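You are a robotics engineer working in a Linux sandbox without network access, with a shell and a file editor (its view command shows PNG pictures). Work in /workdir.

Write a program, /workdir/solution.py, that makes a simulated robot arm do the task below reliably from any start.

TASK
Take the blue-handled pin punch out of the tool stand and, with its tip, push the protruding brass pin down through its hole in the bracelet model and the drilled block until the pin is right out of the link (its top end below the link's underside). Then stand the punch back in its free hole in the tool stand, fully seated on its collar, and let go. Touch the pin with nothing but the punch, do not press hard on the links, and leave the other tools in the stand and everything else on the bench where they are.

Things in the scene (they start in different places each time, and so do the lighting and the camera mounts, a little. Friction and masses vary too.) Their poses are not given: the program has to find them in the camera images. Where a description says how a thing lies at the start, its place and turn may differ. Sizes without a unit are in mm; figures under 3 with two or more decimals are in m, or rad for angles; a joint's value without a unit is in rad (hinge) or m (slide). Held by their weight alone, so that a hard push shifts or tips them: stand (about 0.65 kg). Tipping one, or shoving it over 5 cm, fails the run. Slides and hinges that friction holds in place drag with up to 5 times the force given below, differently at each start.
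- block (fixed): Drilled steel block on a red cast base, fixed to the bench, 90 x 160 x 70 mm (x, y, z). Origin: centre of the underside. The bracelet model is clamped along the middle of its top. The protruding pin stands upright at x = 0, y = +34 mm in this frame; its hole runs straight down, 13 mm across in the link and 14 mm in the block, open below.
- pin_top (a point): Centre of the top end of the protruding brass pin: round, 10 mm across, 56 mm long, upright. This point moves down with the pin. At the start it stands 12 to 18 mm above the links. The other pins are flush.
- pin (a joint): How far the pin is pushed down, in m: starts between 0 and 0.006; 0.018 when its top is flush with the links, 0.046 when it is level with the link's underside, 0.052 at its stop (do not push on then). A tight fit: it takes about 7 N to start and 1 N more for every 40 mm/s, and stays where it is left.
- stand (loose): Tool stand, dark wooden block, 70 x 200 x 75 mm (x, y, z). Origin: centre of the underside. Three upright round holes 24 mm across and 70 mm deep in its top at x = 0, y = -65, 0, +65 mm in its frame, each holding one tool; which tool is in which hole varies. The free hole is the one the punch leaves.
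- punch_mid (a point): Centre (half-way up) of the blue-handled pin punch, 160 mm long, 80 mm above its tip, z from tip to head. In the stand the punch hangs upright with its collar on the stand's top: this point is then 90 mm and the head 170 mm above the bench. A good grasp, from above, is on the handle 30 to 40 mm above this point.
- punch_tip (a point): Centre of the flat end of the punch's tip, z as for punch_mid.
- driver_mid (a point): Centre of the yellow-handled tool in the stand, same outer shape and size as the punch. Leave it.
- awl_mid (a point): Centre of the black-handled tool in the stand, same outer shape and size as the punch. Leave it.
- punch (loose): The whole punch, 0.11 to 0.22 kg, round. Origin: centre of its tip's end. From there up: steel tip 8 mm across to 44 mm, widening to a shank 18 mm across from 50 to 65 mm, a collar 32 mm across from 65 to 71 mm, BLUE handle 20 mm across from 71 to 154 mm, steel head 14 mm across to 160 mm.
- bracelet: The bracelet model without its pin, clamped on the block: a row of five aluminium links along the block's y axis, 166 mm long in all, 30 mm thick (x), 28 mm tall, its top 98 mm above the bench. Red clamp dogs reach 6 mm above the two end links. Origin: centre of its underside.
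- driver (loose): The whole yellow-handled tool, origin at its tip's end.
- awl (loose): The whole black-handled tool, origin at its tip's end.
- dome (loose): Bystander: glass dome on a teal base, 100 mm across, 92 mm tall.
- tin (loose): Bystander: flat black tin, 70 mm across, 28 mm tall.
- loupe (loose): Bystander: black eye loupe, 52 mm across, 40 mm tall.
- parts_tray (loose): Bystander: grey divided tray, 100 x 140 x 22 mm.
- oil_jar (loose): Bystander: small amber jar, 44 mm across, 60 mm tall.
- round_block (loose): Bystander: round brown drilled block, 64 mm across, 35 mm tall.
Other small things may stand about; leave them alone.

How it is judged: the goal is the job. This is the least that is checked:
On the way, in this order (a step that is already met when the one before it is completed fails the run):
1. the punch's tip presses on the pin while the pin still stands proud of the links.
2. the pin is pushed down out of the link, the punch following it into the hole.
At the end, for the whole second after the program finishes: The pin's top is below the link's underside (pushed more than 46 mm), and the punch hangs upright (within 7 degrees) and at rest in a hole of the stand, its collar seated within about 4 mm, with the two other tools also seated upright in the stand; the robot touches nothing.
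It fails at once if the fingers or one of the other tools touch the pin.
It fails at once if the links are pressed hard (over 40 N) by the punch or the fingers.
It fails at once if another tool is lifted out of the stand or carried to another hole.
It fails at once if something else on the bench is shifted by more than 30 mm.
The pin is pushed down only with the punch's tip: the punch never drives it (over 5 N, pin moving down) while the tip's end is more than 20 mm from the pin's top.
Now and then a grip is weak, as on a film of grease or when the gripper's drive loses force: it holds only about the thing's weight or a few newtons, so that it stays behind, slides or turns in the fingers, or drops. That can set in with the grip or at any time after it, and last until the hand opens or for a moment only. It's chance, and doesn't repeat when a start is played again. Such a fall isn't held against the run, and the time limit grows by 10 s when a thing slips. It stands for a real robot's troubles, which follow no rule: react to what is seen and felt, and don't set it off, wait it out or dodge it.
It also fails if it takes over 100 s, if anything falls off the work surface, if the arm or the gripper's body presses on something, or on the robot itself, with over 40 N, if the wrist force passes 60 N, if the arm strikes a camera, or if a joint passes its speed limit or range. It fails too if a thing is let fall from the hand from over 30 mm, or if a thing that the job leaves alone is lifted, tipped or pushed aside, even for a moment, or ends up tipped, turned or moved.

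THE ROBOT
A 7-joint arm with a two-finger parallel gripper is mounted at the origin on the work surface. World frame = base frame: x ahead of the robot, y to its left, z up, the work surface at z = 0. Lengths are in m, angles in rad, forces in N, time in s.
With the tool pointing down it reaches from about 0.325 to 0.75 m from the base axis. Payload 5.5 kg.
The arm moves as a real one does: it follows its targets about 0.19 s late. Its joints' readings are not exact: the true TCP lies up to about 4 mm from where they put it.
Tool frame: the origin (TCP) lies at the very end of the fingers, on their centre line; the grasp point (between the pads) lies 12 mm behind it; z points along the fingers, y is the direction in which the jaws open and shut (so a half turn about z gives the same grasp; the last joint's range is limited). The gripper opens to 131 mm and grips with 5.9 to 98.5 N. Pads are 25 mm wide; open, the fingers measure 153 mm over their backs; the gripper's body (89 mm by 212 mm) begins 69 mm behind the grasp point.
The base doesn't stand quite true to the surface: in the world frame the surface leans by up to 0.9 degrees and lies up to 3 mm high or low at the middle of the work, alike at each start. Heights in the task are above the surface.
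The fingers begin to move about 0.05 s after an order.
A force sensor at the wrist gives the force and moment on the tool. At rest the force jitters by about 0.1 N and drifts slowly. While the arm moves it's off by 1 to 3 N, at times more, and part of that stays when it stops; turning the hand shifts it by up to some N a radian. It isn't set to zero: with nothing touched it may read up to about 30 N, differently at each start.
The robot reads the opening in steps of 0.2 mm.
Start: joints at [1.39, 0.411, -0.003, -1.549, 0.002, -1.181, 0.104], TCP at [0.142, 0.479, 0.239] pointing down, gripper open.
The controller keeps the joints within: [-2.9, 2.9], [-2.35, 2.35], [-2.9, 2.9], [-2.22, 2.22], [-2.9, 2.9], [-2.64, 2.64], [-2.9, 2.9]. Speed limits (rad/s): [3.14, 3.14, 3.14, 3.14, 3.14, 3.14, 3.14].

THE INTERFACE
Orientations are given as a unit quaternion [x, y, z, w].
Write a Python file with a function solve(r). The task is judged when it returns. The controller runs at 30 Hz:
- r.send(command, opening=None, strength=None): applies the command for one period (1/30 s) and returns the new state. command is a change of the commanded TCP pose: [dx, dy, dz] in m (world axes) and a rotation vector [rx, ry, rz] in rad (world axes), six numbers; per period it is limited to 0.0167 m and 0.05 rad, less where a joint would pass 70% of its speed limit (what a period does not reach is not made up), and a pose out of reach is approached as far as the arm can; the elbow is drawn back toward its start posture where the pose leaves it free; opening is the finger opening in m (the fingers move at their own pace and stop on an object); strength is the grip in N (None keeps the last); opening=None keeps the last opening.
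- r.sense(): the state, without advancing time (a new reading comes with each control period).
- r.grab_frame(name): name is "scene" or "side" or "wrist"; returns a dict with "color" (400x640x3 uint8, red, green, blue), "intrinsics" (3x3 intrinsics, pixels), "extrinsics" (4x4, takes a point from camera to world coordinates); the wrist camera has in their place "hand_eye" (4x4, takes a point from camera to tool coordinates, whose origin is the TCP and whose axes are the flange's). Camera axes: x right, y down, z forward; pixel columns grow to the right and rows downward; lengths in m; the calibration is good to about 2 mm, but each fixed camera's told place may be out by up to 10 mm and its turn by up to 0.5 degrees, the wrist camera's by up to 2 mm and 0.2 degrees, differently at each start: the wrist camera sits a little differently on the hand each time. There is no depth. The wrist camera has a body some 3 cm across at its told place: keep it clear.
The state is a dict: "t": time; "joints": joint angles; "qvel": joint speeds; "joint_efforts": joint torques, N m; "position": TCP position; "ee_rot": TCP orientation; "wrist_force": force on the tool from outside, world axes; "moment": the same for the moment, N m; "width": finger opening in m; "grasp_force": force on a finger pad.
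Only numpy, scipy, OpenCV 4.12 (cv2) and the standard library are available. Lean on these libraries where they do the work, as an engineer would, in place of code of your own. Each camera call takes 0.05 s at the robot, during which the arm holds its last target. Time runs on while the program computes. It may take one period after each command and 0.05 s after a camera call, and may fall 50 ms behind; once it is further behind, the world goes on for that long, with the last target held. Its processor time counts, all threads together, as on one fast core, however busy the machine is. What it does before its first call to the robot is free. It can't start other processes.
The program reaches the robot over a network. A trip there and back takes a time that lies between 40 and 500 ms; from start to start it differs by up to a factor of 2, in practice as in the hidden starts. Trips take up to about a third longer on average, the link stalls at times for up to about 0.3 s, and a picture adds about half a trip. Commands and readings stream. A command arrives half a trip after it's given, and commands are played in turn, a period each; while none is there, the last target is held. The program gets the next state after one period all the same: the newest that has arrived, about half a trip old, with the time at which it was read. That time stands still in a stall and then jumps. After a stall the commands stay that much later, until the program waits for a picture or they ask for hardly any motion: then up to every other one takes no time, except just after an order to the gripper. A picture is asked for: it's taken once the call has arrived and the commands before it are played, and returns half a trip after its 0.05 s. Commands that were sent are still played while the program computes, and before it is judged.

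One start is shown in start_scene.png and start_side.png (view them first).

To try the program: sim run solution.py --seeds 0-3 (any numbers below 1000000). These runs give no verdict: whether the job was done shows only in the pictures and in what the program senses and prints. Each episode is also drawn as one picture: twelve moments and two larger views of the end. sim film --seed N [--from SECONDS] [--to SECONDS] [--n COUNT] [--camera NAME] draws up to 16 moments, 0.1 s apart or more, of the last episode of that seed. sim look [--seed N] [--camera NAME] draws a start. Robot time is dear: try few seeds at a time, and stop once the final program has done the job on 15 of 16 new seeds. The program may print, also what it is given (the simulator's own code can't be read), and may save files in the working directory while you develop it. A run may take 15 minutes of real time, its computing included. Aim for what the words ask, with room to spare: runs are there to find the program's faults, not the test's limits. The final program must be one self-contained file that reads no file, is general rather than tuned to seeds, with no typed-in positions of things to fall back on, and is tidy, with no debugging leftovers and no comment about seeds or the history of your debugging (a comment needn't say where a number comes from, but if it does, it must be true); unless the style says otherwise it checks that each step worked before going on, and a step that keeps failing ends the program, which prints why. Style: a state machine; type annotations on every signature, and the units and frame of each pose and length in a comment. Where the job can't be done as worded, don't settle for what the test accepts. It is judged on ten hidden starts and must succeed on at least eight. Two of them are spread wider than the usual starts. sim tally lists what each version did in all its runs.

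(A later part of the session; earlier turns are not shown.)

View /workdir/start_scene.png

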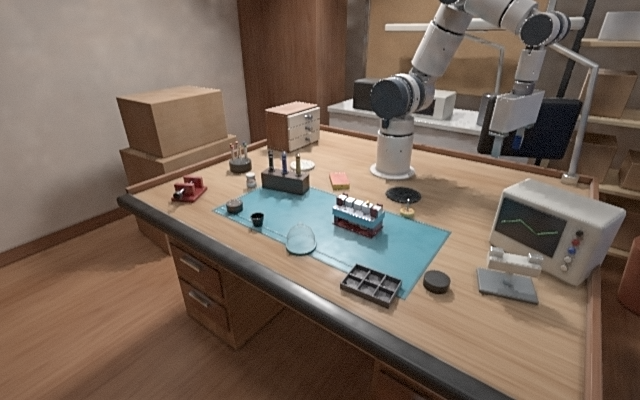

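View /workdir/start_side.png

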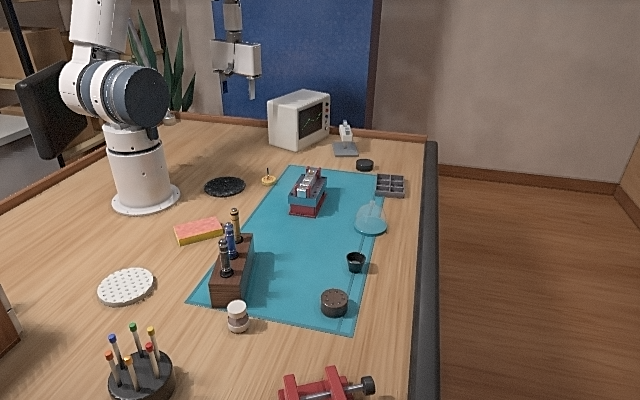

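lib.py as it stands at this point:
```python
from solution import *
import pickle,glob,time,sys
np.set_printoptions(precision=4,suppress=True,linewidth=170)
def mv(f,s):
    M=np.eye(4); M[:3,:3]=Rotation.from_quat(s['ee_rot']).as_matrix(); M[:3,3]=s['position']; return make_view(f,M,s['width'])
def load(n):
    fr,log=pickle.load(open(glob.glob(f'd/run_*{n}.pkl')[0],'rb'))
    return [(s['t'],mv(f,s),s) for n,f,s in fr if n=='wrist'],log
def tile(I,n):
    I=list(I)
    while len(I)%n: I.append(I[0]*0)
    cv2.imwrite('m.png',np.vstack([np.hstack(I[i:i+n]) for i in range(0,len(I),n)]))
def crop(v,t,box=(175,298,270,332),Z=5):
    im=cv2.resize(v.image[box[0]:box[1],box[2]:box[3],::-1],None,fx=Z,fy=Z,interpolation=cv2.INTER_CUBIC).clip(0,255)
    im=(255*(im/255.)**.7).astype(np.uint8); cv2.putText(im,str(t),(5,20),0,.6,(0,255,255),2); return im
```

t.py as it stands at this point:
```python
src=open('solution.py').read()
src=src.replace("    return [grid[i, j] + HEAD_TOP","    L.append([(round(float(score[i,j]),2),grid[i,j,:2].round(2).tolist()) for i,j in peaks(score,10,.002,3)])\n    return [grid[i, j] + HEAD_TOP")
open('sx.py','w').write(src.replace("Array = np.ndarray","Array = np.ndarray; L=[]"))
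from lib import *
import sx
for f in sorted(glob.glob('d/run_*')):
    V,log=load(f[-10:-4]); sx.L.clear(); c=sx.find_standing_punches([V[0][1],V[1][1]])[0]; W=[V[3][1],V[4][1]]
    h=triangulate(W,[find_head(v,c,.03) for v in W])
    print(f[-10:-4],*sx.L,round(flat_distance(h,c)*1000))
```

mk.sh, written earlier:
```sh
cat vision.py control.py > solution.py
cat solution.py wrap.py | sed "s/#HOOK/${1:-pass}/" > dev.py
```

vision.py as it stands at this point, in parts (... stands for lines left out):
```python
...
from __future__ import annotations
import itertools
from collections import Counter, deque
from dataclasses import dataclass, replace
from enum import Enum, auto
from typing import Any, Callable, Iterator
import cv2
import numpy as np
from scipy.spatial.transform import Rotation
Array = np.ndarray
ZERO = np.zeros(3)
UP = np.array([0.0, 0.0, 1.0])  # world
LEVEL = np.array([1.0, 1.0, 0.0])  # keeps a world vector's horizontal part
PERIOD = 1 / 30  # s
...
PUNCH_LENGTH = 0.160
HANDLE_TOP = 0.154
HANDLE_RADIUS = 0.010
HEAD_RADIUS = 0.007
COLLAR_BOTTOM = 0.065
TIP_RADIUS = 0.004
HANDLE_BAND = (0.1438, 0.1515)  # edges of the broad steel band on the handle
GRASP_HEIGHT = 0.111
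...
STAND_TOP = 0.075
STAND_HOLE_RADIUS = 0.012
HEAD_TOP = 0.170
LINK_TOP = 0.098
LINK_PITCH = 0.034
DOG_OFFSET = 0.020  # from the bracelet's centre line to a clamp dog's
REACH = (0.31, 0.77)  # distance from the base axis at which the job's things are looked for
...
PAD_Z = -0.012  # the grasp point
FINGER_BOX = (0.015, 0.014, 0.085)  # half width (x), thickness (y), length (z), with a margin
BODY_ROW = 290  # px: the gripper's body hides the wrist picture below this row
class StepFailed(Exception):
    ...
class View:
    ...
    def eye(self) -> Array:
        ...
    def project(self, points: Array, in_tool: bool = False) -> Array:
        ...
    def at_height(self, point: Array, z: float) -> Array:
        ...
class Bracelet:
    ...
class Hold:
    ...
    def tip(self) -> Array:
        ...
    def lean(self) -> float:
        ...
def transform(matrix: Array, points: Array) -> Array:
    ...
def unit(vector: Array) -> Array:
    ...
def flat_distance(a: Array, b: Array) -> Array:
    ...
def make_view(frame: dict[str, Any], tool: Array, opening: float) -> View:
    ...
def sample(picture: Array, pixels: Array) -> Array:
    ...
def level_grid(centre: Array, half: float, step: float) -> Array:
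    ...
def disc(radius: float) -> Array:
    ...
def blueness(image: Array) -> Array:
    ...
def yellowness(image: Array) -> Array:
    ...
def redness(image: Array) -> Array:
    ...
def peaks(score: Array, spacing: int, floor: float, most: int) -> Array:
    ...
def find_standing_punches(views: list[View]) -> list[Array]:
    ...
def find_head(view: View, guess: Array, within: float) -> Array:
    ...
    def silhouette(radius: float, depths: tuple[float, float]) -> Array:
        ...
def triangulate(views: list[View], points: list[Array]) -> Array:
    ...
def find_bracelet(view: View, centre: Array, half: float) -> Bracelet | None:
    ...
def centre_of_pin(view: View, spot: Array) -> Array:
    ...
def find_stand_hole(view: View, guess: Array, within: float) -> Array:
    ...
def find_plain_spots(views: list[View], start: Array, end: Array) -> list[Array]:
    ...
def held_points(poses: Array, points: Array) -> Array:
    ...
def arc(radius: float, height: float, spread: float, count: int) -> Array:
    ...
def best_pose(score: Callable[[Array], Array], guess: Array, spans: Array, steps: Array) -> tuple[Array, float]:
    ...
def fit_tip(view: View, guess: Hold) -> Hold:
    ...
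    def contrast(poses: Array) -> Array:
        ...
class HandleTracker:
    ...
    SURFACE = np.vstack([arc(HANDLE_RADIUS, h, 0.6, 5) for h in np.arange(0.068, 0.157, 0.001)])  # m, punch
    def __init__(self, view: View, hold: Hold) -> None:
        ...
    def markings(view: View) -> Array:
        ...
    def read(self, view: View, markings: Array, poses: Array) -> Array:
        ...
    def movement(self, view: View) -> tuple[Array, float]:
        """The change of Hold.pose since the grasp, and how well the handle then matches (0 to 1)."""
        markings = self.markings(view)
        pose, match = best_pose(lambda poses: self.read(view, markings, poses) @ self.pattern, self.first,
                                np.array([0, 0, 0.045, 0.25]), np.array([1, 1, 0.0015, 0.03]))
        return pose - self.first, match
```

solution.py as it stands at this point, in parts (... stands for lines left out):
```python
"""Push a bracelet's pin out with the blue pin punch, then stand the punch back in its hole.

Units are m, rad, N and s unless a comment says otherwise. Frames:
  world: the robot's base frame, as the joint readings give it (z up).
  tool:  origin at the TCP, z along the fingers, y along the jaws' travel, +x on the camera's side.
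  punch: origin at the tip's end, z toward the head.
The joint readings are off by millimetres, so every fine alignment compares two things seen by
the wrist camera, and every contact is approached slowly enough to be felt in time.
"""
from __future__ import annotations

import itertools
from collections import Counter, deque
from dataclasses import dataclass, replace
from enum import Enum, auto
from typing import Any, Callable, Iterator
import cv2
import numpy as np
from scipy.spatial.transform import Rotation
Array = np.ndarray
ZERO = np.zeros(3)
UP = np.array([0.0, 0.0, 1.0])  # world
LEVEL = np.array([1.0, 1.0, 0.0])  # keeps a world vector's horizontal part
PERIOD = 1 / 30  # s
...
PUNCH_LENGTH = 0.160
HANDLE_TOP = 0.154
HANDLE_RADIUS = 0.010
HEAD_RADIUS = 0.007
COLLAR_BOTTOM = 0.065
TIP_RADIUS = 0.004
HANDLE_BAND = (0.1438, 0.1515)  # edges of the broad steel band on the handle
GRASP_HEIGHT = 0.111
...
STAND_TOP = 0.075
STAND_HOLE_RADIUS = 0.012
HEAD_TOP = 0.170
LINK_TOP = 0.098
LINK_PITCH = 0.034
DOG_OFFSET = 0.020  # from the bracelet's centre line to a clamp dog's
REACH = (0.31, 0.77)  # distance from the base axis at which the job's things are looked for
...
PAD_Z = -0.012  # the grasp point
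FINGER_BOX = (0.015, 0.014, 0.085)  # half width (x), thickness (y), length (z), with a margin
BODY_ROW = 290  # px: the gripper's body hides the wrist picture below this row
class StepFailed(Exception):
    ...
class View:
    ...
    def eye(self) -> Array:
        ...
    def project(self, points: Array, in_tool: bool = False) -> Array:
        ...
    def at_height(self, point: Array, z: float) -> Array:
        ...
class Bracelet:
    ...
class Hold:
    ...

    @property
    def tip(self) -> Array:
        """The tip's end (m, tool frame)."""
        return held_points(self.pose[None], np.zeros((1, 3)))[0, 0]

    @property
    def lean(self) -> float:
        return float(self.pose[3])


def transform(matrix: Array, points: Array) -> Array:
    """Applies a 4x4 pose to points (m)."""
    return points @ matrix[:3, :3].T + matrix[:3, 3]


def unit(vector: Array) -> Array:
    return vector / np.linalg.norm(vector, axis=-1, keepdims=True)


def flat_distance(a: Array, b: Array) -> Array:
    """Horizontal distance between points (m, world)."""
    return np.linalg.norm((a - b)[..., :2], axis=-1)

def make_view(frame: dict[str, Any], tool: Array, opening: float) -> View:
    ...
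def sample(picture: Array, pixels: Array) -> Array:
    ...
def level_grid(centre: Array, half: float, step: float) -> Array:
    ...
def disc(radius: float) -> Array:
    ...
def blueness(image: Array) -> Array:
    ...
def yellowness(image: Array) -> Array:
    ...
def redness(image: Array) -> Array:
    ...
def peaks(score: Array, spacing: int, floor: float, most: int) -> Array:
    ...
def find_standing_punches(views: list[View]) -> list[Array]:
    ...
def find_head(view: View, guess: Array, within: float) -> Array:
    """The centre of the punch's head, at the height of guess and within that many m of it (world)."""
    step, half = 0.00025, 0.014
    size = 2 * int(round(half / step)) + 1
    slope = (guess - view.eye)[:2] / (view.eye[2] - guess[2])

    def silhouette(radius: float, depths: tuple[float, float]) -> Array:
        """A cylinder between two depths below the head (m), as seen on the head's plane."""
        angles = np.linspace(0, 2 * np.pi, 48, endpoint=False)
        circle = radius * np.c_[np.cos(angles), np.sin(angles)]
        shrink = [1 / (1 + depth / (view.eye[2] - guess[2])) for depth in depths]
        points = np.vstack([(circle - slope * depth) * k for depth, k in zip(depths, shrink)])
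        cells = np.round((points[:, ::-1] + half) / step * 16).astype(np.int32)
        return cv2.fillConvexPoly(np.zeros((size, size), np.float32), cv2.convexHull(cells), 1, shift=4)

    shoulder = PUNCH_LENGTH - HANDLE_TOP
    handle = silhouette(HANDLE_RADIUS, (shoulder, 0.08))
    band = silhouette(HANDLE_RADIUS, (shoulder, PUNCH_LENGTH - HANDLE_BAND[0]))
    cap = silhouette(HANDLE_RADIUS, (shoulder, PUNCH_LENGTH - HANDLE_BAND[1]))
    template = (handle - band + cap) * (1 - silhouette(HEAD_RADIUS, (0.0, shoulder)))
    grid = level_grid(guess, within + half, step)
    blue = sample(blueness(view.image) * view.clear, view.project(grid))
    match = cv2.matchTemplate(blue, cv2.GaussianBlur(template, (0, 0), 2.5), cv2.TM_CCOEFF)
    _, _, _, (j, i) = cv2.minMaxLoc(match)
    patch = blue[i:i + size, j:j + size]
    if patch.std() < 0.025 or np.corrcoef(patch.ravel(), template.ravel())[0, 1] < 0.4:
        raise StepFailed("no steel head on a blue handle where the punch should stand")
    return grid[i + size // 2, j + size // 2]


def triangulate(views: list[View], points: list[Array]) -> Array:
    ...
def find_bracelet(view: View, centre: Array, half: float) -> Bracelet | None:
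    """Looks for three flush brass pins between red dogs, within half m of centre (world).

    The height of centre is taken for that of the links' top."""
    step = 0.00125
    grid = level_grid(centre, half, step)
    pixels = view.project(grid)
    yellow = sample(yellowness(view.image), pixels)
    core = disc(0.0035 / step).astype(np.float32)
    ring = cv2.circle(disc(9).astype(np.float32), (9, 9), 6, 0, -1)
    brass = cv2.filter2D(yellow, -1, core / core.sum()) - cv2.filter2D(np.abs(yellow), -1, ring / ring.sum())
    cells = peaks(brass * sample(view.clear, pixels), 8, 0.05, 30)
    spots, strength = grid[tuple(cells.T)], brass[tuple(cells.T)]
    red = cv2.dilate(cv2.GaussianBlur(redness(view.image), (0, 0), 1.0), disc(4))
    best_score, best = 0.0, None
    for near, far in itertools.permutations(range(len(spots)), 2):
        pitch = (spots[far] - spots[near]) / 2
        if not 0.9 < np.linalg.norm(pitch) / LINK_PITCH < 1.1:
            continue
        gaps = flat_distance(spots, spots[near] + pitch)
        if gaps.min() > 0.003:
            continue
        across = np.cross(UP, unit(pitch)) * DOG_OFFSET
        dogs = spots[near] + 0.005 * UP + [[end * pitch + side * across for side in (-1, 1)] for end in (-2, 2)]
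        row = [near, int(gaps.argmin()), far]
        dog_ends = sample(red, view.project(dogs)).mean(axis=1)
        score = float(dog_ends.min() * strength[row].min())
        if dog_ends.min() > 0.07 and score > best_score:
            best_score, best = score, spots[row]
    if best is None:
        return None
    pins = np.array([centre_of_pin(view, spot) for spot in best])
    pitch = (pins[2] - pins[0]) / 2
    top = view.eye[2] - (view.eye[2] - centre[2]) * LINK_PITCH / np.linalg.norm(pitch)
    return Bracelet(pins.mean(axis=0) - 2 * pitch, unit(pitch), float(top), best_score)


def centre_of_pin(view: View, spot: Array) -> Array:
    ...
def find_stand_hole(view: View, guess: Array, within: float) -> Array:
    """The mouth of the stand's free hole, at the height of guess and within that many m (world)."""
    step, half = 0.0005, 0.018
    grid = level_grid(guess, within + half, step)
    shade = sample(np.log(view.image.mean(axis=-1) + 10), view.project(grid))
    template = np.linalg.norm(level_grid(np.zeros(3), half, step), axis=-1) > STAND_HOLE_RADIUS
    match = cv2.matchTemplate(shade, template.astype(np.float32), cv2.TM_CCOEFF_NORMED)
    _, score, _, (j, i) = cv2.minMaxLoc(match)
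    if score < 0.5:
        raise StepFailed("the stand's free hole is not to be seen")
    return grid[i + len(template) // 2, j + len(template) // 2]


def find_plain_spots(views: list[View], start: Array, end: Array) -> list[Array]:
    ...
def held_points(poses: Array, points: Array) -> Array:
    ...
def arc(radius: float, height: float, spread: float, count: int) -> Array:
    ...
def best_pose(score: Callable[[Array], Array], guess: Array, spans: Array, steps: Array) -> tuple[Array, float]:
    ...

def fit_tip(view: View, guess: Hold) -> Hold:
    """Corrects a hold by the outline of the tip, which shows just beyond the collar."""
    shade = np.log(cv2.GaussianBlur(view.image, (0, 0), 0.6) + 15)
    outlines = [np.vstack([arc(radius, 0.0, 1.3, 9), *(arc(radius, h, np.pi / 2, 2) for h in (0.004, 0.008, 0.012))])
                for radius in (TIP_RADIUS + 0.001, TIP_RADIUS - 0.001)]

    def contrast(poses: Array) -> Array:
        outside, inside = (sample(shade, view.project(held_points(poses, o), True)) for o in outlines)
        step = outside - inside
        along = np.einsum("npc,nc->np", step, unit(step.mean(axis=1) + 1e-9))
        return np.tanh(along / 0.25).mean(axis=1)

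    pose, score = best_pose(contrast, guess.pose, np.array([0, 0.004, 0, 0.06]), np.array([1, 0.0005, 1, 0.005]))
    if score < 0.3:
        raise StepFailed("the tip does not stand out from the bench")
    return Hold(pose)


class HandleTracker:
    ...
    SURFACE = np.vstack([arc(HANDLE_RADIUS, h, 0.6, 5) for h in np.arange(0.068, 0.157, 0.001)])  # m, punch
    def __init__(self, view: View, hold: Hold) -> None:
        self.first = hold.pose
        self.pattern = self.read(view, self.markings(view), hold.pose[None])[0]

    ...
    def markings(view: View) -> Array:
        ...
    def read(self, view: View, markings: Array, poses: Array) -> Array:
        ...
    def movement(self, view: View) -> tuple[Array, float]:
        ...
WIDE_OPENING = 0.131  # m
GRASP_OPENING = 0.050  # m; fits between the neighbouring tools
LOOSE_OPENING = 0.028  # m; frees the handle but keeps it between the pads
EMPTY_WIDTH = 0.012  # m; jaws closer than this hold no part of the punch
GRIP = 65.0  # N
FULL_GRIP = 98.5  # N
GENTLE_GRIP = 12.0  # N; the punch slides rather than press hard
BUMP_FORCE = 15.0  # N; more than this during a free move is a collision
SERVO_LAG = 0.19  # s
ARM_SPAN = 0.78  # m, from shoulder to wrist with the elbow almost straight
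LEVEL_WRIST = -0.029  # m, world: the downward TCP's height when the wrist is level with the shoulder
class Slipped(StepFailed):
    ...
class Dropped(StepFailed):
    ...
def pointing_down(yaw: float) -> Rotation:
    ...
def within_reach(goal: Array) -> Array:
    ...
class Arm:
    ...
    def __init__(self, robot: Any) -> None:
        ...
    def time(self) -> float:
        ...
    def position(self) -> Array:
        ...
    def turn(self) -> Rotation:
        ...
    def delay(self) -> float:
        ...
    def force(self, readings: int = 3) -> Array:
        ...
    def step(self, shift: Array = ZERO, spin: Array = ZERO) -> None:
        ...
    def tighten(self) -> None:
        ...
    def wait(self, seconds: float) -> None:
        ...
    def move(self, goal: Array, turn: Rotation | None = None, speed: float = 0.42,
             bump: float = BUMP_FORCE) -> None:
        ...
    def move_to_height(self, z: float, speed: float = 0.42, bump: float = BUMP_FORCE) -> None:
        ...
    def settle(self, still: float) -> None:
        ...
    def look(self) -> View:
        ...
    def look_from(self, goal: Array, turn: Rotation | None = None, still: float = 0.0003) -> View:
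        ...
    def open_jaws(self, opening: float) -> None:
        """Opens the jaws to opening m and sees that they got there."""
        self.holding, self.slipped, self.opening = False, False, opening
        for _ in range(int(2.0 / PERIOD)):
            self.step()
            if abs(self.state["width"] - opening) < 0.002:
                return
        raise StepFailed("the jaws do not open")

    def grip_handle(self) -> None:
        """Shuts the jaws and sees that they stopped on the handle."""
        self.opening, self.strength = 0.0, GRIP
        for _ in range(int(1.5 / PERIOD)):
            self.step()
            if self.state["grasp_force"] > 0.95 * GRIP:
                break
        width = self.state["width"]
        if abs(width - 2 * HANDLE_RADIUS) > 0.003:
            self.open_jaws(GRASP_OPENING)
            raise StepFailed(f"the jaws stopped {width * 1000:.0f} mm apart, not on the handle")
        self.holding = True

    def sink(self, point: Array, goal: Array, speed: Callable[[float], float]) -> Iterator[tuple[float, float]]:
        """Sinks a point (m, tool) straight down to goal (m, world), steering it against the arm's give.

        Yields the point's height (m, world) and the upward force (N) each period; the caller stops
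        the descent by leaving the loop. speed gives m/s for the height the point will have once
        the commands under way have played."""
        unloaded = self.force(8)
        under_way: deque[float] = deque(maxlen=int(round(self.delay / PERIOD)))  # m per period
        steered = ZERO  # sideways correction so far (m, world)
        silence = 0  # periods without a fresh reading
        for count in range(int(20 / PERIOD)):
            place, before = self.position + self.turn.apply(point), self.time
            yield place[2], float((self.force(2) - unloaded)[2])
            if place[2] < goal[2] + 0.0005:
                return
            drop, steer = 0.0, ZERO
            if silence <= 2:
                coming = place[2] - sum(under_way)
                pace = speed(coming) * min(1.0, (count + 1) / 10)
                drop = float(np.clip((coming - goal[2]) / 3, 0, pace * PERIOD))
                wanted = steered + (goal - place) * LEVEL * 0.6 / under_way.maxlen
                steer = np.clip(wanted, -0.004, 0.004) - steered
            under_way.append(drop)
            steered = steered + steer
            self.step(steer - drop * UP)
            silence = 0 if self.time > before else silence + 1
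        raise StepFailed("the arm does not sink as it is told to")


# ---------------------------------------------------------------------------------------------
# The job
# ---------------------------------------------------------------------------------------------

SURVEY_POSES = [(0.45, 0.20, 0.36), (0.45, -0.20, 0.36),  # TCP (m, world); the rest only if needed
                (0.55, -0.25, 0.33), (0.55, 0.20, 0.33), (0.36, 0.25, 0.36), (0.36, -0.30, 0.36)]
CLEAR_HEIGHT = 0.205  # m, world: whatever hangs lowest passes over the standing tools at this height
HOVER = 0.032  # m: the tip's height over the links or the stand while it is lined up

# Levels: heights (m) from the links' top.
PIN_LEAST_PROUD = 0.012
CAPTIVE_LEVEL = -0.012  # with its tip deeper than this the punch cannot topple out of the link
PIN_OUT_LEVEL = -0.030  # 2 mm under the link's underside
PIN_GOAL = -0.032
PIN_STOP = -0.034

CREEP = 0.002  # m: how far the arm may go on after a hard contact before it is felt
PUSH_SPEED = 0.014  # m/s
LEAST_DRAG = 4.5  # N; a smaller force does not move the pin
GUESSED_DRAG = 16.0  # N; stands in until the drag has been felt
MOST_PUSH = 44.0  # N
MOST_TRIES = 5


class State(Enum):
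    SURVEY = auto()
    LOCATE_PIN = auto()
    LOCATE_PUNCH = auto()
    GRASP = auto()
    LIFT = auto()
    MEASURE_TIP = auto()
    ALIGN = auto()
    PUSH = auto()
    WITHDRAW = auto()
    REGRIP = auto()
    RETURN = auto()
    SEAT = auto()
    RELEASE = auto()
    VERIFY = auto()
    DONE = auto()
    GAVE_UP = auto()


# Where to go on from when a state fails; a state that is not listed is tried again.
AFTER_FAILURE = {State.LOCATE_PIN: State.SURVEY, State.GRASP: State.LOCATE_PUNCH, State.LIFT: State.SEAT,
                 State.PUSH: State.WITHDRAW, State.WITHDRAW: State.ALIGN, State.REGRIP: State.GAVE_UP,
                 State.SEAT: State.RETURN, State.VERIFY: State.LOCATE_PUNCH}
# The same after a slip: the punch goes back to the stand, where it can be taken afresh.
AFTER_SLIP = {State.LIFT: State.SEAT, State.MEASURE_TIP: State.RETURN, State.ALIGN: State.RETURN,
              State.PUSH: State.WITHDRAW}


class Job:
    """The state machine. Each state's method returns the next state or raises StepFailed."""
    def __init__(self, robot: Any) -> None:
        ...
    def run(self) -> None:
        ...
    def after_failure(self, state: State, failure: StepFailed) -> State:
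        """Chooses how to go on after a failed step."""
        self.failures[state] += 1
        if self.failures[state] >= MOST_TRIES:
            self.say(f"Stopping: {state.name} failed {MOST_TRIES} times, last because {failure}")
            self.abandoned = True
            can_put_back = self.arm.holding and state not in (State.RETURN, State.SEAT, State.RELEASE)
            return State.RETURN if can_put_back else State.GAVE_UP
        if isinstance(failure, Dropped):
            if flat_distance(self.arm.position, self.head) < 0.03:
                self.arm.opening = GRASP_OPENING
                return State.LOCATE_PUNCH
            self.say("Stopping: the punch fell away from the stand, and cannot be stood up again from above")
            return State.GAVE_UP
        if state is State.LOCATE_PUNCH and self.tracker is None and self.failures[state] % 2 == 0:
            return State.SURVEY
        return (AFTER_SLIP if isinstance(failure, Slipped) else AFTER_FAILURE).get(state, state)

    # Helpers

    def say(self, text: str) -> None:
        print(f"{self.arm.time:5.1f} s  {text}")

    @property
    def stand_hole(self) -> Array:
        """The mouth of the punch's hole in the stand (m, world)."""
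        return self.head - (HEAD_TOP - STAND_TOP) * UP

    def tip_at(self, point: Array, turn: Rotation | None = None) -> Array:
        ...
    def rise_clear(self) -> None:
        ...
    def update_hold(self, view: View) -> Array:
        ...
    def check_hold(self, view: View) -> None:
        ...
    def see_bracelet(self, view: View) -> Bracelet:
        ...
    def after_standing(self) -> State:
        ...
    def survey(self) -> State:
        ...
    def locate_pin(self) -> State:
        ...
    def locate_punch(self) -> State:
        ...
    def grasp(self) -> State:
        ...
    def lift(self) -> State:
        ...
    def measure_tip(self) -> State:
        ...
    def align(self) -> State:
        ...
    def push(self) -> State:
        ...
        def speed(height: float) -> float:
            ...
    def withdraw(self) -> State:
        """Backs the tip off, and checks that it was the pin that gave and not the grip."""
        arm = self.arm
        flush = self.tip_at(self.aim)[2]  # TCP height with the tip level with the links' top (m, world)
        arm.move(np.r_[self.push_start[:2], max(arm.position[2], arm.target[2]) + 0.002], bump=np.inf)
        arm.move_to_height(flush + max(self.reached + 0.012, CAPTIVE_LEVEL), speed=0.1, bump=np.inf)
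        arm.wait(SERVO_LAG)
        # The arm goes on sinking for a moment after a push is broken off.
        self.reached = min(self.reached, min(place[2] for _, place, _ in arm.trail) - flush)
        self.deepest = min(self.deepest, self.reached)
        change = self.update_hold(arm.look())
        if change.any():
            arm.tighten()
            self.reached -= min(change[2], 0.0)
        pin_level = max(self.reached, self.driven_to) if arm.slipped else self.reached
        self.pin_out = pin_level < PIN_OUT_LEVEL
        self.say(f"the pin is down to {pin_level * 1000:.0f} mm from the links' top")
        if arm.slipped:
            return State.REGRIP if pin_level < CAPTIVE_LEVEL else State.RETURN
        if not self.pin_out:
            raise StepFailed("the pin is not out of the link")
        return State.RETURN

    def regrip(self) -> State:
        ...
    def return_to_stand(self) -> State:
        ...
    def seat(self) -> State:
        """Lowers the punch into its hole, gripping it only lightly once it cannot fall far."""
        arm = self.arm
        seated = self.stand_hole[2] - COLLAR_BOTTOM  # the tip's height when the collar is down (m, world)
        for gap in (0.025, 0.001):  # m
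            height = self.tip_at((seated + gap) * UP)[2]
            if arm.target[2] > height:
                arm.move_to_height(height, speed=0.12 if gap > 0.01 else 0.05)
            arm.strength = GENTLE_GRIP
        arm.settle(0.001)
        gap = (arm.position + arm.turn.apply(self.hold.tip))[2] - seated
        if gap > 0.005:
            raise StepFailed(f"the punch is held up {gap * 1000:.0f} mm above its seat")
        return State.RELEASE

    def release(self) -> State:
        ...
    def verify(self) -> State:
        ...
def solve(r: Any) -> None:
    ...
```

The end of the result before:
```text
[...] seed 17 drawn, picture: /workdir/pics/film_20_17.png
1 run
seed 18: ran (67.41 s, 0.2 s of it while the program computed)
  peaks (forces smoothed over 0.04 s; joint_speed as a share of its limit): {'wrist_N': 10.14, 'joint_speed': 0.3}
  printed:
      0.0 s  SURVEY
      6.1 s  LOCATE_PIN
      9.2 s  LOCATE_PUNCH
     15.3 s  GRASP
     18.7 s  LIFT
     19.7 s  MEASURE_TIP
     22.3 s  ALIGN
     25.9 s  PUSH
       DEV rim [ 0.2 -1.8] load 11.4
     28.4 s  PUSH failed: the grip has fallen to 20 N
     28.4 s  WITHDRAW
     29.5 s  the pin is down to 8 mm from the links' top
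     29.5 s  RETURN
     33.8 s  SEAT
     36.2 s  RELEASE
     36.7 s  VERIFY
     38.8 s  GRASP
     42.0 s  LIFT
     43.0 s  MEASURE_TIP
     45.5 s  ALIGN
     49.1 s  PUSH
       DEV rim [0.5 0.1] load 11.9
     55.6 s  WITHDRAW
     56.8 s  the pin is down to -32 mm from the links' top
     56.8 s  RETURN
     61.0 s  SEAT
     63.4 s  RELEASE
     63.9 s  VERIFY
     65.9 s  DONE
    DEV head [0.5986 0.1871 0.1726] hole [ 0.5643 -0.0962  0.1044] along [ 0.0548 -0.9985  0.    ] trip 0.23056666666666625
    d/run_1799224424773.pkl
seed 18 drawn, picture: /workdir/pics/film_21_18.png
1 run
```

```bash
cd /workdir; cat > t.py <<'E'
from lib import *
def dump(n,a,b,st):
    V,log=load(n); F0=None; Z=np.cumsum([c[2] for c,k,s in log])+.239
    for i,(c,k,s) in list(enumerate(log))[::st]:
        if a<s['t']<b:
            p=s['position']+Rotation.from_quat(s['ee_rot']).apply([0,0,.099])
            print(round(s['t'],2),(p*1000).round(1),round(Z[i]*1000-99,1),(s['wrist_force']).round(1),round(s['grasp_force']),round(s['width']*1000,1))
    print()
dump('293978',35,43.9,3);dump('424773',26,29.5,4)
V,log=load('293978'); tile([crop(v,round(t,1)) for t,v,s in V if 28<t<54],6)
E
python3 t.py
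```

View /workdir/m.png

```text
35.02 [421.7 186.6  94.5] 85.9 [13.8  1.3  6.3] 65 18.9
35.09 [421.7 186.6  93.7] 84.5 [14.   1.5  6.7] 65 18.9
35.23 [421.7 186.6  91.7] 83.1 [14.1  1.4  6.2] 65 18.9
35.32 [421.7 186.6  90.6] 81.7 [13.8  1.4  6.3] 65 18.9
35.42 [421.7 186.6  89.2] 80.3 [13.9  1.5  6.3] 65 18.9
35.48 [421.7 186.6  88.3] 78.9 [14.2  1.3  6.7] 65 18.9
35.58 [421.7 186.6  86.9] 77.5 [14.3  1.7  6.5] 65 18.9
35.71 [421.7 186.6  85.1] 76.1 [14.4  1.5  6.3] 65 18.9
35.79 [421.7 186.6  83.9] 74.7 [14.3  1.6  6.2] 65 18.9
35.89 [421.7 186.6  82.5] 77.9 [14.1  1.6  6.4] 65 18.9
36.0 [421.7 186.6  81. ] 85.2 [14.4  1.1  6.2] 65 18.9
36.12 [421.7 186.6  79.4] 86.5 [14.2  1.2  5.9] 65 18.9
36.23 [421.7 186.6  77.7] 91.5 [14.2  1.1  6.1] 98 18.7
36.29 [421.7 186.6  76.9] 96.4 [14.3  1.4  6.2] 98 18.7
36.38 [421.7 186.6  76.2] 96.6 [14.7  1.5  4.8] 98 18.7
36.49 [419.7 185.9  76.3] 96.6 [15.6  2.2 -3. ] 98 18.7
37.2 [420.4 187.4  95.6] 96.5 [14.4  2.  -5.8] 98 18.7
37.29 [420.5 187.5  95.8] 95.7 [14.6  2.  -5.9] 98 18.7
37.37 [420.6 187.5  95.8] 93.6 [14.7  2.  -5.8] 98 18.7
37.51 [421.1 186.8  96. ] 90.3 [14.8  2.  -5.7] 12 19.3
37.61 [421.2 186.7  96. ] 86.5 [14.7  1.9 -5.8] 12 19.6
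37.71 [421.2 186.6  96. ] 82.7 [14.6  2.1 -5.7] 12 19.6
37.8 [421.2 186.6  96. ] 79.8 [14.7  2.  -5.8] 12 19.6
37.92 [422.5 187.3  96. ] 78.2 [14.   1.8 -6.1] 12 19.6
38.0 [424.8 188.6  95.6] 77.7 [14.4  1.9 -4.8] 12 19.6
38.09 [424.1 187.7  91.7] 77.7 [14.2  2.3 -5.5] 12 19.6
38.19 [423.2 186.3  86.6] 77.7 [14.5  2.1 -5.9] 12 19.6
38.27 [422.8 185.7  83.3] 77.7 [15.1  1.8 -5.6] 12 19.6
38.41 [422.5 185.1  79.3] 77.7 [14.7  2.1 -6. ] 12 19.6
38.49 [422.2 185.3  78.1] 77.7 [14.5  2.1 -6.1] 12 19.6
38.59 [422.2 185.4  77.7] 77.7 [14.6  2.2 -6. ] 12 19.6
38.7 [421.9 185.8  77.5] 77.7 [14.5  2.4 -6. ] 12 19.6
38.81 [421.7 186.2  77.4] 77.7 [14.6  2.3 -5.9] 12 19.6
38.91 [421.5 186.4  77.3] 77.7 [14.4  2.2 -5.8] 12 19.6
38.98 [421.5 186.4  77.3] 77.7 [14.5  2.2 -6. ] 12 19.6
39.1 [421.4 186.5  77.2] 77.7 [14.6  2.2 -5.8] 12 19.6
39.21 [421.3 186.5  77.2] 77.7 [14.3  2.1 -4.2] 0 21.4
39.31 [421.4 186.4  77.3] 77.7 [14.7  2.1 -4.3] 0 27.2
39.4 [421.4 186.4  77.3] 77.2 [14.9  2.1 -4.2] 0 27.9
39.49 [421.4 186.4  77.3] 76.7 [14.9  2.2 -4.2] 0 27.9
39.49 [421.4 186.4  77.3] 76.6 [14.9  2.2 -4.2] 0 27.9
39.71 [421.3 186.5  77.3] 76.6 [14.8  2.1 -4.1] 0 27.9
39.81 [421.  186.4  76.9] 76.6 [14.8  2.2 -4.1] 0 27.9
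39.91 [421.  186.3  76.8] 76.6 [14.7  2.4 -4. ] 0 27.9
39.98 [421.3 186.4  76.8] 76.6 [14.8  2.3 -4.2] 0 27.9
40.11 [421.7 186.6  76.5] 76.6 [14.8  2.2 -4.2] 0 27.9
40.18 [421.8 186.6  76.4] 76.6 [14.9  2.1 -4.2] 0 27.9
40.3 [421.7 186.9  76.3] 76.6 [14.9  2.2 -4.3] 0 27.9
40.36 [421.7 186.8  76.3] 76.6 [15.1  2.1 -4.1] 0 27.9
40.5 [421.3 186.6  76.2] 76.6 [14.7  2.  -4.1] 0 27.9
40.6 [421.3 186.5  76.2] 76.6 [14.6  2.2 -3.7] 65 18.9
40.71 [421.3 186.5  76.2] 78.0 [14.7  2.  -4.3] 65 18.9
40.81 [421.3 186.5  76.2] 81.1 [14.6  2.3 -4.4] 65 18.9
40.89 [421.3 186.5  76.2] 81.6 [14.7  2.3 -4.4] 65 18.9
40.97 [421.3 186.5  76.2] 81.6 [14.7  2.3 -4.5] 65 18.9
41.11 [421.3 186.5  76.2] 81.6 [14.7  2.4 -4.8] 65 18.9
41.18 [421.3 186.4  76.2] 81.6 [14.6  2.4 -4.9] 65 18.9
41.3 [419.2 185.3  76.2] 81.6 [14.4  2.1 -4.4] 65 18.9
41.4 [418.7 185.1  76.9] 81.6 [14.3  2.3 -5.9] 65 18.9
41.46 [419.  185.2  77.4] 81.6 [14.7  2.3 -6.1] 65 18.9
41.6 [420.1 186.   79.3] 81.6 [14.8  2.2 -5.6] 65 18.9
41.7 [420.6 186.3  80.2] 81.6 [14.5  2.4 -5.9] 65 18.9
41.79 [420.9 186.5  80.6] 81.6 [14.7  2.1 -5.7] 65 18.9
41.92 [421.  186.6  80.8] 81.6 [14.6  2.4 -6.1] 65 18.9
42.57 [421.3 186.6  81.1] 81.6 [14.6  2.4 -5.9] 65 18.9
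42.67 [421.3 186.6  81.2] 81.7 [14.6  2.3 -5.5] 13 19.6
42.77 [421.3 186.6  81.1] 83.0 [14.4  2.3 -5.9] 65 18.9
42.87 [421.3 186.6  81.1] 83.6 [14.6  2.3 -6. ] 65 18.9
42.98 [421.3 186.6  81.2] 86.3 [14.6  2.4 -5.9] 99 18.7
43.02 [421.3 186.6  81.1] 92.6 [14.8  2.4 -5.9] 98 18.7
43.18 [421.1 186.5  81.2] 93.6 [14.9  2.4 -6.1] 99 18.7
43.25 [420.9 186.3  81.8] 93.6 [14.5  1.8 -6.3] 99 18.7

26.08 [562.7 -95.3 136.8] 137.3 [ -5.6 -10.1  -0.6] 65 18.9
26.21 [563.  -95.4 137.1] 135.9 [ -5.8 -10.   -0.5] 65 18.9
26.34 [563.1 -95.4 137.2] 134.0 [ -5.7 -10.1  -0.5] 65 18.9
26.48 [563.2 -95.5 137.1] 132.1 [ -5.3 -10.1  -0.6] 65 18.9
26.6 [562.9 -95.5 136.2] 130.3 [ -6.3 -10.3  -0.9] 65 18.9
26.75 [565.3 -95.6 135.2] 128.4 [ -5.4 -10.2   0. ] 65 18.9
26.88 [564.1 -95.3 132.4] 126.5 [-5.4 -9.9 -0.8] 65 18.9
27.01 [563.9 -95.2 130.3] 124.7 [ -5.8 -10.1  -0.6] 65 18.9
27.14 [563.6 -95.  128.3] 122.8 [-5.4 -9.9 -1. ] 65 18.9
27.27 [563.4 -94.9 126.4] 120.9 [-5.6 -9.9 -1.1] 65 18.9
27.39 [562.8 -96.3 124.8] 119.1 [ -5.4 -10.1  -0.8] 65 18.9
27.54 [562.3 -97.2 122.8] 117.2 [ -5.1 -10.2  -0.8] 65 18.9
27.67 [562.1 -97.8 121. ] 115.3 [ -5.4 -10.1  -0.9] 65 18.9
27.81 [561.9 -98.2 119.1] 113.5 [ -5.3 -10.4  -0.4] 65 18.9
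27.94 [562.4 -98.  117.9] 111.6 [-6.4 -9.8  7.1] 65 18.9
28.07 [562.6 -98.  116.8] 109.7 [ -7.7 -10.2  10.6] 65 18.9
28.21 [562.7 -97.9 114.9] 107.9 [ -7.5 -10.9  10.5] 65 18.9
28.34 [563.  -97.7 113.1] 106.6 [ -7.2 -10.9  10.9] 65 18.9
28.48 [563.2 -97.5 111.3] 107.3 [ -6.7 -11.6  10.6] 65 18.9
28.6 [563.4 -97.3 109.6] 114.5 [ -6.9 -11.2  10.6] 65 18.9
28.73 [563.5 -97.  108.2] 116.5 [ -6.5 -11.8  10.6] 99 18.7
28.88 [563.6 -96.7 107.9] 124.8 [ -6.2 -11.5   9.3] 98 18.7
29.02 [559.9 -95.7 108.3] 125.8 [-5.8 -9.6 -1.6] 98 18.7
29.13 [559.9 -95.8 111.2] 125.8 [-5.2 -9.9 -1.6] 98 18.7
```

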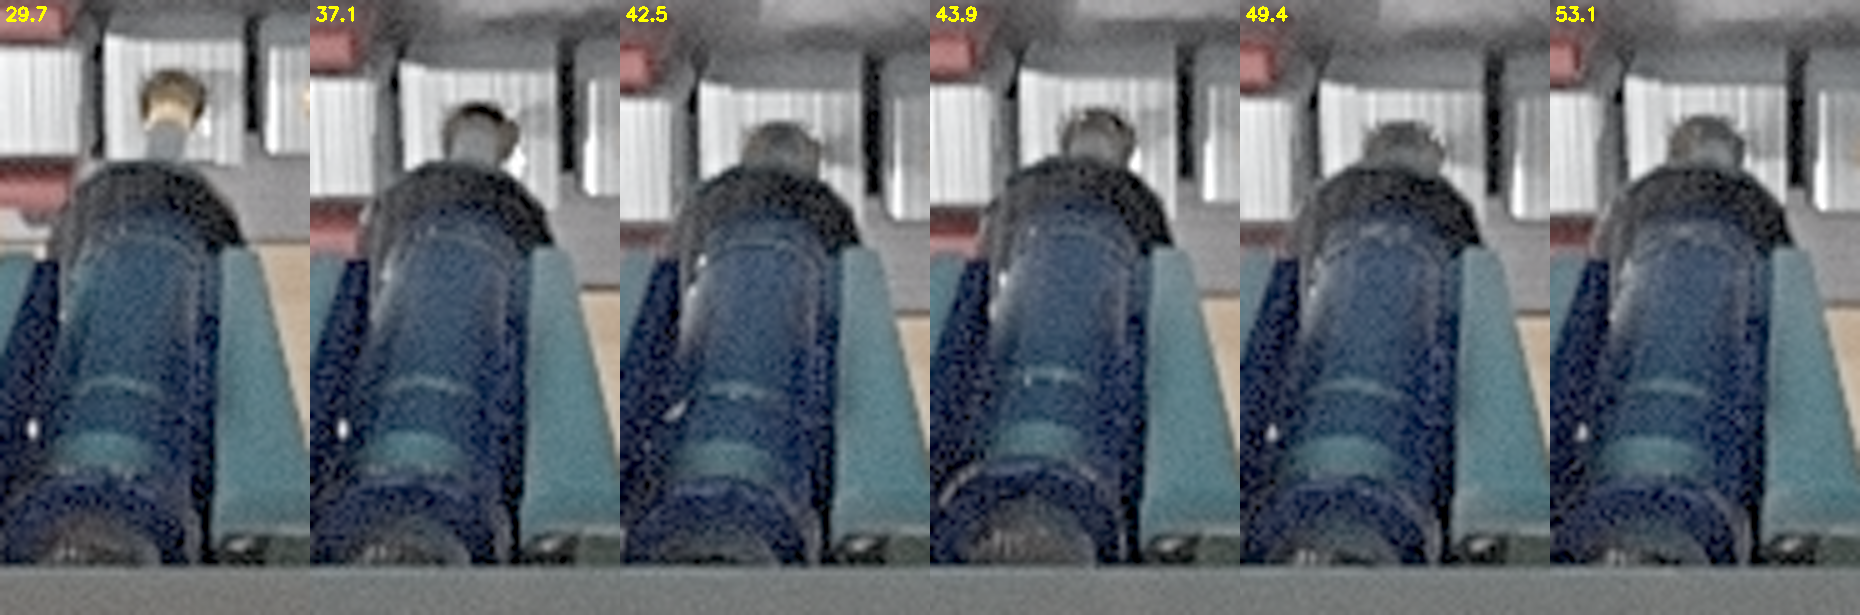

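```bash
cd /workdir; python3 - <<'E'
s=open('control.py').read()
s=s.replace("max(self.reached + 0.012, CAPTIVE_LEVEL)","max(self.reached + 0.005, CAPTIVE_LEVEL)")
open('control.py','w').write(s)
s=open('vision.py').read()
a=s.index("        pose, match = best_pose(lambda")
s=s[:a]+'''
        def correlation(poses: Array) -> Array:
            return self.read(view, markings, poses) @ self.pattern

        pose, match = best_pose(correlation, self.first, np.array([0, 0, 0.045, 0.25]),
                                np.array([1, 1, 0.0015, 0.03]))
        return pose - self.first, match
'''
open('vision.py','w').write(s)
E
cat >> wrap.py <<'E'
def _faults():
    push,lift=Job.push,Job.lift; n=Counter()
    def p(self):
        n['p']+=1
        if n['p']==1:
            d=self.work_turn.apply([0,.0042,0]); self.aim=self.aim+d; self.arm.move(self.arm.target+d); self.arm.settle(.0003)
        return push(self)
    def l(self):
        n['l']+=1
        if n['l']==1:
            a=self.arm; a.holding=False; a.opening=.03; a.wait(.4); a.move(a.target+.07*UP); a.wait(.5); a.opening=0; a.wait(.2); a.holding=True; a.slipped=True; a.wait(1)
        return lift(self)
    Job.push,Job.lift=p,l
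E
sh mk.sh "_faults()"; sim run dev.py --seeds 19
```

```text
seed 19: ran (88.23 s, 0.53 s of it while the program computed)
  peaks (forces smoothed over 0.04 s; joint_speed as a share of its limit): {'wrist_N': 26.56, 'joint_speed': 0.29}
  printed:
      0.0 s  SURVEY
      6.2 s  LOCATE_PIN
      9.5 s  LOCATE_PUNCH
     15.5 s  GRASP
     19.3 s  LIFT
     21.3 s  LIFT failed: the fingers have shut on nothing
     21.3 s  LOCATE_PUNCH
     26.8 s  GRASP
     30.6 s  LIFT
     31.8 s  MEASURE_TIP
     34.5 s  ALIGN
     39.6 s  PUSH
     44.5 s  the tip is held up by 18 N
       DEV rim [ 0.5 -1. ] load 17.8
     44.5 s  WITHDRAW
     45.9 s  the pin is down to 1 mm from the links' top
     45.9 s  RETURN
     50.3 s  SEAT
     53.0 s  RELEASE
     53.8 s  VERIFY
     55.9 s  GRASP
     59.5 s  LIFT
     60.6 s  MEASURE_TIP
     63.4 s  ALIGN
     68.3 s  PUSH
       DEV rim [0.5 0.4] load 12.5
     75.3 s  WITHDRAW
     76.7 s  the pin is down to -33 mm from the links' top
     76.7 s  RETURN
     81.2 s  SEAT
     83.7 s  RELEASE
     84.4 s  VERIFY
     86.7 s  DONE
    DEV head [0.544  0.1438 0.1725] hole [ 0.5727 -0.1368  0.1036] along [ 0.0328 -0.9995 -0.    ] trip 0.3389333333333326
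    d/run_1799224608146.pkl
seed 19 drawn, picture: /workdir/pics/film_22_19.png
1 run
```

```bash
cd /workdir; python3 - <<'E'
s=open('control.py').read()
s=s.replace("self.holding, self.slipped, self.opening = False, False, opening","self.holding, self.opening = False, opening")
s=s.replace("        self.holding = True\n\n    def sink","        self.holding, self.slipped = True, False\n\n    def sink")
s=s.replace('''    def say(self, text: str) -> None:
''','''    def say(self, text: str) -> None:
        """Prints a line with the robot's time."""
''')
s=s.replace('''        for gap in (0.025, 0.001):  # m
            height = self.tip_at((seated + gap) * UP)[2]
            if arm.target[2] > height:
                arm.move_to_height(height, speed=0.12 if gap > 0.01 else 0.05)''','''        for gap, speed in ((0.025, 0.12), (0.001, 0.05)):  # m, m/s
            height = self.tip_at((seated + gap) * UP)[2]
            if arm.target[2] > height:
                arm.move_to_height(height, speed=speed)''')
s=s.replace('''            self.say("Stopping: the punch fell away from the stand, and cannot be stood up again from above")''','''            self.say("Stopping: the punch was lost away from the stand, and this program cannot pick it up there")''')
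s=s.replace('''        if state is State.LOCATE_PUNCH and self.tracker''','''        if state is State.REGRIP and not isinstance(failure, Slipped):
            self.say("Stopping: the punch could not be gripped again in the link")
            return State.GAVE_UP
        if state is State.LOCATE_PUNCH and self.tracker''')
s=s.replace('''State.WITHDRAW: State.ALIGN, State.REGRIP: State.GAVE_UP,
                 State.SEAT: State.RETURN, State.VERIFY''','''State.WITHDRAW: State.ALIGN, State.SEAT: State.RETURN,
                 State.VERIFY''')
s=s.replace("# The same after a slip: the punch goes back to the stand, where it can be taken afresh.","# The same after a slip: on to where the punch can be stood down and taken afresh.")
open('control.py','w').write(s)
s=open('vision.py').read()
s=s.replace('''def unit(vector: Array) -> Array:
''','''def unit(vector: Array) -> Array:
    """Scales vectors to length one."""
''').replace('''    def lean(self) -> float:
''','''    def lean(self) -> float:
        """Angle of the tip from the fingers' direction toward the camera (rad, tool frame)."""
''')
s=s.replace('''    step, half = 0.00025, 0.014
''','''    step, half = 0.00025, 0.014  # m: the template's cell and half size
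''').replace('''    step, half = 0.0005, 0.018
''','''    step, half = 0.0005, 0.018  # m: the template's cell and half size
''').replace("    step = 0.00125\n","    step = 0.00125  # m\n")
s=s.replace('''    def contrast(poses: Array) -> Array:
''','''    def contrast(poses: Array) -> Array:
        """How evenly the colour changes across the outline, for each row of Hold.pose."""
''').replace('''        def correlation(poses: Array) -> Array:
''','''        def correlation(poses: Array) -> Array:
            """The match with the grasp's picture, for each row of Hold.pose."""
''')
s=s.replace('''    pose, score = best_pose(contrast, guess.pose, np.array([0, 0.004, 0, 0.06]), np.array([1, 0.0005, 1, 0.005]))''','''    pose, score = best_pose(contrast, guess.pose, spans=np.array([0, 0.004, 0, 0.06]),
                            steps=np.array([1, 0.0005, 1, 0.005]))''')
s=s.replace("self.first, np.array([0, 0, 0.045, 0.25]),\n                                np.array(","self.first, spans=np.array([0, 0, 0.045, 0.25]),\n                                steps=np.array(")
s=s.replace("        self.first = hold.pose\n","        self.first = hold.pose  # Hold.pose at the grasp (m and rad, tool)\n")
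s=s.replace("and every contact is approached slowly enough to be felt in time.","and the tip creeps wherever it could meet something hard.")
s=s.replace('''    outlines = [np.vstack([arc(radius, 0.0, 1.3, 9), *(arc(radius, h, np.pi / 2, 2) for h in (0.004, 0.008, 0.012))])
                for radius in (TIP_RADIUS + 0.001, TIP_RADIUS - 0.001)]''','''    outlines = [np.vstack([arc(r, 0.0, 1.3, 9), *(arc(r, h, np.pi / 2, 2) for h in (0.004, 0.008, 0.012))])
                for r in (TIP_RADIUS + 0.001, TIP_RADIUS - 0.001)]  # just outside and inside (m, punch)''')
open('vision.py','w').write(s)
E
sh mk.sh; awk 'length>115' solution.py; grep -n "DEV\|lambda\|seed" solution.py; wc -l solution.py; python3 - <<'E'
import ast,re
s=open('/workdir/solution.py').read();t=ast.parse(s)
for n in ast.walk(t):
    if isinstance(n,ast.FunctionDef):
        if n.returns is None or any(a.annotation is None and a.arg!='self' for a in n.args.args): print('unannotated',n.name)
for w in set(re.findall(r'^([A-Z_]+) =',s,re.M))|set(re.findall(r'def (\w+)',s)):
    if len(re.findall(r'\b'+w+r'\b',s))<2: print('unused',w)
E
sed -n 1,130p solution.py; sim run solution.py --seeds 100-107 | grep -v "  \(SURVEY\|LOCATE_PIN\|LOCATE_PUNCH\|GRASP\|LIFT\|MEASURE_TIP\|ALIGN\|PUSH\|WITHDRAW\|RETURN\|SEAT\|RELEASE\|VERIFY\)$"
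```

```text
979 solution.py
"""Push a bracelet's pin out with the blue pin punch, then stand the punch back in its hole.

Units are m, rad, N and s unless a comment says otherwise. Frames:
  world: the robot's base frame, as the joint readings give it (z up).
  tool:  origin at the TCP, z along the fingers, y along the jaws' travel, +x on the camera's side.
  punch: origin at the tip's end, z toward the head.
The joint readings are off by millimetres, so every fine alignment compares two things seen by
the wrist camera, and the tip creeps wherever it could meet something hard.
"""
from __future__ import annotations

import itertools
from collections import Counter, deque
from dataclasses import dataclass, replace
from enum import Enum, auto
from typing import Any, Callable, Iterator

import cv2
import numpy as np
from scipy.spatial.transform import Rotation

Array = np.ndarray
ZERO = np.zeros(3)
UP = np.array([0.0, 0.0, 1.0])  # world
LEVEL = np.array([1.0, 1.0, 0.0])  # keeps a world vector's horizontal part
PERIOD = 1 / 30  # s

# The punch: lengths in m, heights in the punch frame.
PUNCH_LENGTH = 0.160
HANDLE_TOP = 0.154
HANDLE_RADIUS = 0.010
HEAD_RADIUS = 0.007
COLLAR_BOTTOM = 0.065
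TIP_RADIUS = 0.004
HANDLE_BAND = (0.1438, 0.1515)  # edges of the broad steel band on the handle
GRASP_HEIGHT = 0.111

# The bench: lengths in m, heights above the work surface.
STAND_TOP = 0.075
STAND_HOLE_RADIUS = 0.012
HEAD_TOP = 0.170
LINK_TOP = 0.098
LINK_PITCH = 0.034
DOG_OFFSET = 0.020  # from the bracelet's centre line to a clamp dog's
REACH = (0.31, 0.77)  # distance from the base axis at which the job's things are looked for

# The hand: lengths in m, tool frame.
PAD_Z = -0.012  # the grasp point
FINGER_BOX = (0.015, 0.014, 0.085)  # half width (x), thickness (y), length (z), with a margin
BODY_ROW = 290  # px: the gripper's body hides the wrist picture below this row


class StepFailed(Exception):
    """A step did not have the result it should have."""


# ---------------------------------------------------------------------------------------------
# Vision
# ---------------------------------------------------------------------------------------------

@dataclass
class View:
    """A wrist picture and where it was taken from."""

    image: Array  # float32 RGB
    clear: Array  # float32, 1 where the hand does not hide the scene
    intrinsics: Array  # 3x3, px
    hand_eye: Array  # 4x4, camera to tool, m
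    tool: Array  # 4x4, tool to world, m

    @property
    def eye(self) -> Array:
        """The camera's place (m, world)."""
        return transform(self.tool, self.hand_eye[:3, 3])

    def project(self, points: Array, in_tool: bool = False) -> Array:
        """Pixels of points (m, world, or tool frame if in_tool)."""
        camera = self.hand_eye if in_tool else self.tool @ self.hand_eye
        rays = (points - camera[:3, 3]) @ (camera[:3, :3] @ self.intrinsics.T)
        return (rays[..., :2] / rays[..., 2:]).astype(np.float32)

    def at_height(self, point: Array, z: float) -> Array:
        """Slides a point along its line of sight to height z (m, world)."""
        return self.eye + (point - self.eye) * (z - self.eye[2]) / (point[..., 2:] - self.eye[2])


@dataclass
class Bracelet:
    """Where the bracelet lies."""

    hole: Array  # mouth of the protruding pin's hole, on the links' top (m, world)
    along: Array  # unit vector from that hole toward the flush pins (world)
    top: float  # height of the links' top as the flush pins' spacing gives it (m, world)
    score: float


@dataclass
class Hold:
    """How the punch sits between the fingers."""

    pose: Array  # x, y of its axis at the pads (m), pads to tip (m), lean of the tip to +x (rad); tool

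    @property
    def tip(self) -> Array:
        """The tip's end (m, tool frame)."""
        return held_points(self.pose[None], np.zeros((1, 3)))[0, 0]

    @property
    def lean(self) -> float:
        """Angle of the tip from the fingers' direction toward the camera (rad, tool frame)."""
        return float(self.pose[3])


def transform(matrix: Array, points: Array) -> Array:
    """Applies a 4x4 pose to points (m)."""
    return points @ matrix[:3, :3].T + matrix[:3, 3]


def unit(vector: Array) -> Array:
    """Scales vectors to length one."""
    return vector / np.linalg.norm(vector, axis=-1, keepdims=True)


def flat_distance(a: Array, b: Array) -> Array:
    """Horizontal distance between points (m, world)."""
    return np.linalg.norm((a - b)[..., :2], axis=-1)


def make_view(frame: dict[str, Any], tool: Array, opening: float) -> View:
    """Wraps a wrist frame taken at pose tool (4x4, tool to world) with the jaws opening m apart."""
seed 100: ran (51.63 s, 0.1 s of it while the program computed)
  peaks (forces smoothed over 0.04 s; joint_speed as a share of its limit): {'wrist_N': 11.27, 'joint_speed': 0.29}
  printed:
     39.1 s  the pin is down to -32 mm from the links' top
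     50.2 s  DONE
seed 101: ran (53.07 s, 0.41 s of it while the program computed)
  peaks (forces smoothed over 0.04 s; joint_speed as a share of its limit): {'wrist_N': 11.16, 'joint_speed': 0.28}
  printed:
     19.1 s  LIFT failed: the grip has fallen to 13 N
     42.0 s  the pin is down to -32 mm from the links' top
     51.7 s  DONE
seed 102: ran (48.55 s)
  peaks (forces smoothed over 0.04 s; joint_speed as a share of its limit): {'wrist_N': 10.83, 'joint_speed': 0.3}
  printed:
     36.5 s  the pin is down to -32 mm from the links' top
     47.1 s  DONE
seed 103: ran (51.26 s, 0.16 s of it while the program computed)
  peaks (forces smoothed over 0.04 s; joint_speed as a share of its limit): {'wrist_N': 10.61, 'joint_speed': 0.29}
  printed:
     39.1 s  the pin is down to -32 mm from the links' top
     49.8 s  DONE
seed 104: ran (47.35 s, 0.17 s of it while the program computed)
  peaks (forces smoothed over 0.04 s; joint_speed as a share of its limit): {'wrist_N': 11.42, 'joint_speed': 0.29}
  printed:
     36.1 s  the pin is down to -32 mm from the links' top
     45.9 s  DONE
seed 105: ran (47.11 s, 0.14 s of it while the program computed)
  peaks (forces smoothed over 0.04 s; joint_speed as a share of its limit): {'wrist_N': 11.18, 'joint_speed': 0.29}
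  printed:
     35.8 s  the pin is down to -32 mm from the links' top
     45.6 s  DONE
seed 106: ran (93.68 s, 0.61 s of it while the program computed)
  peaks (forces smoothed over 0.04 s; joint_speed as a share of its limit): {'wrist_N': 8.26, 'joint_speed': 0.39}
  printed:
     14.3 s  LOCATE_PUNCH failed: no steel head on a blue handle where the punch should stand
     20.3 s  LOCATE_PUNCH failed: no steel head on a blue handle where the punch should stand
     29.7 s  LOCATE_PUNCH failed: no steel head on a blue handle where the punch should stand
     35.7 s  LOCATE_PUNCH failed: no steel head on a blue handle where the punch should stand
     46.7 s  SURVEY failed: the bracelet is not to be seen
     82.0 s  the pin is down to -32 mm from the links' top
     92.2 s  DONE
seed 107: ran (46.03 s, 0.13 s of it while the program computed)
  peaks (forces smoothed over 0.04 s; joint_speed as a share of its limit): {'wrist_N': 11.37, 'joint_speed': 0.29}
  printed:
     34.9 s  the pin is down to -32 mm from the links' top
     44.6 s  DONE
seed 100 drawn, picture: /workdir/pics/film_30_100.png
seed 101 drawn, picture: /workdir/pics/film_30_101.png
seed 102 drawn, picture: /workdir/pics/film_30_102.png
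seed 103 drawn, picture: /workdir/pics/film_30_103.png
seed 104 drawn, picture: /workdir/pics/film_30_104.png
seed 105 drawn, picture: /workdir/pics/film_30_105.png
seed 106 drawn, picture: /workdir/pics/film_30_106.png
seed 107 drawn, picture: /workdir/pics/film_30_107.png
8 run
```

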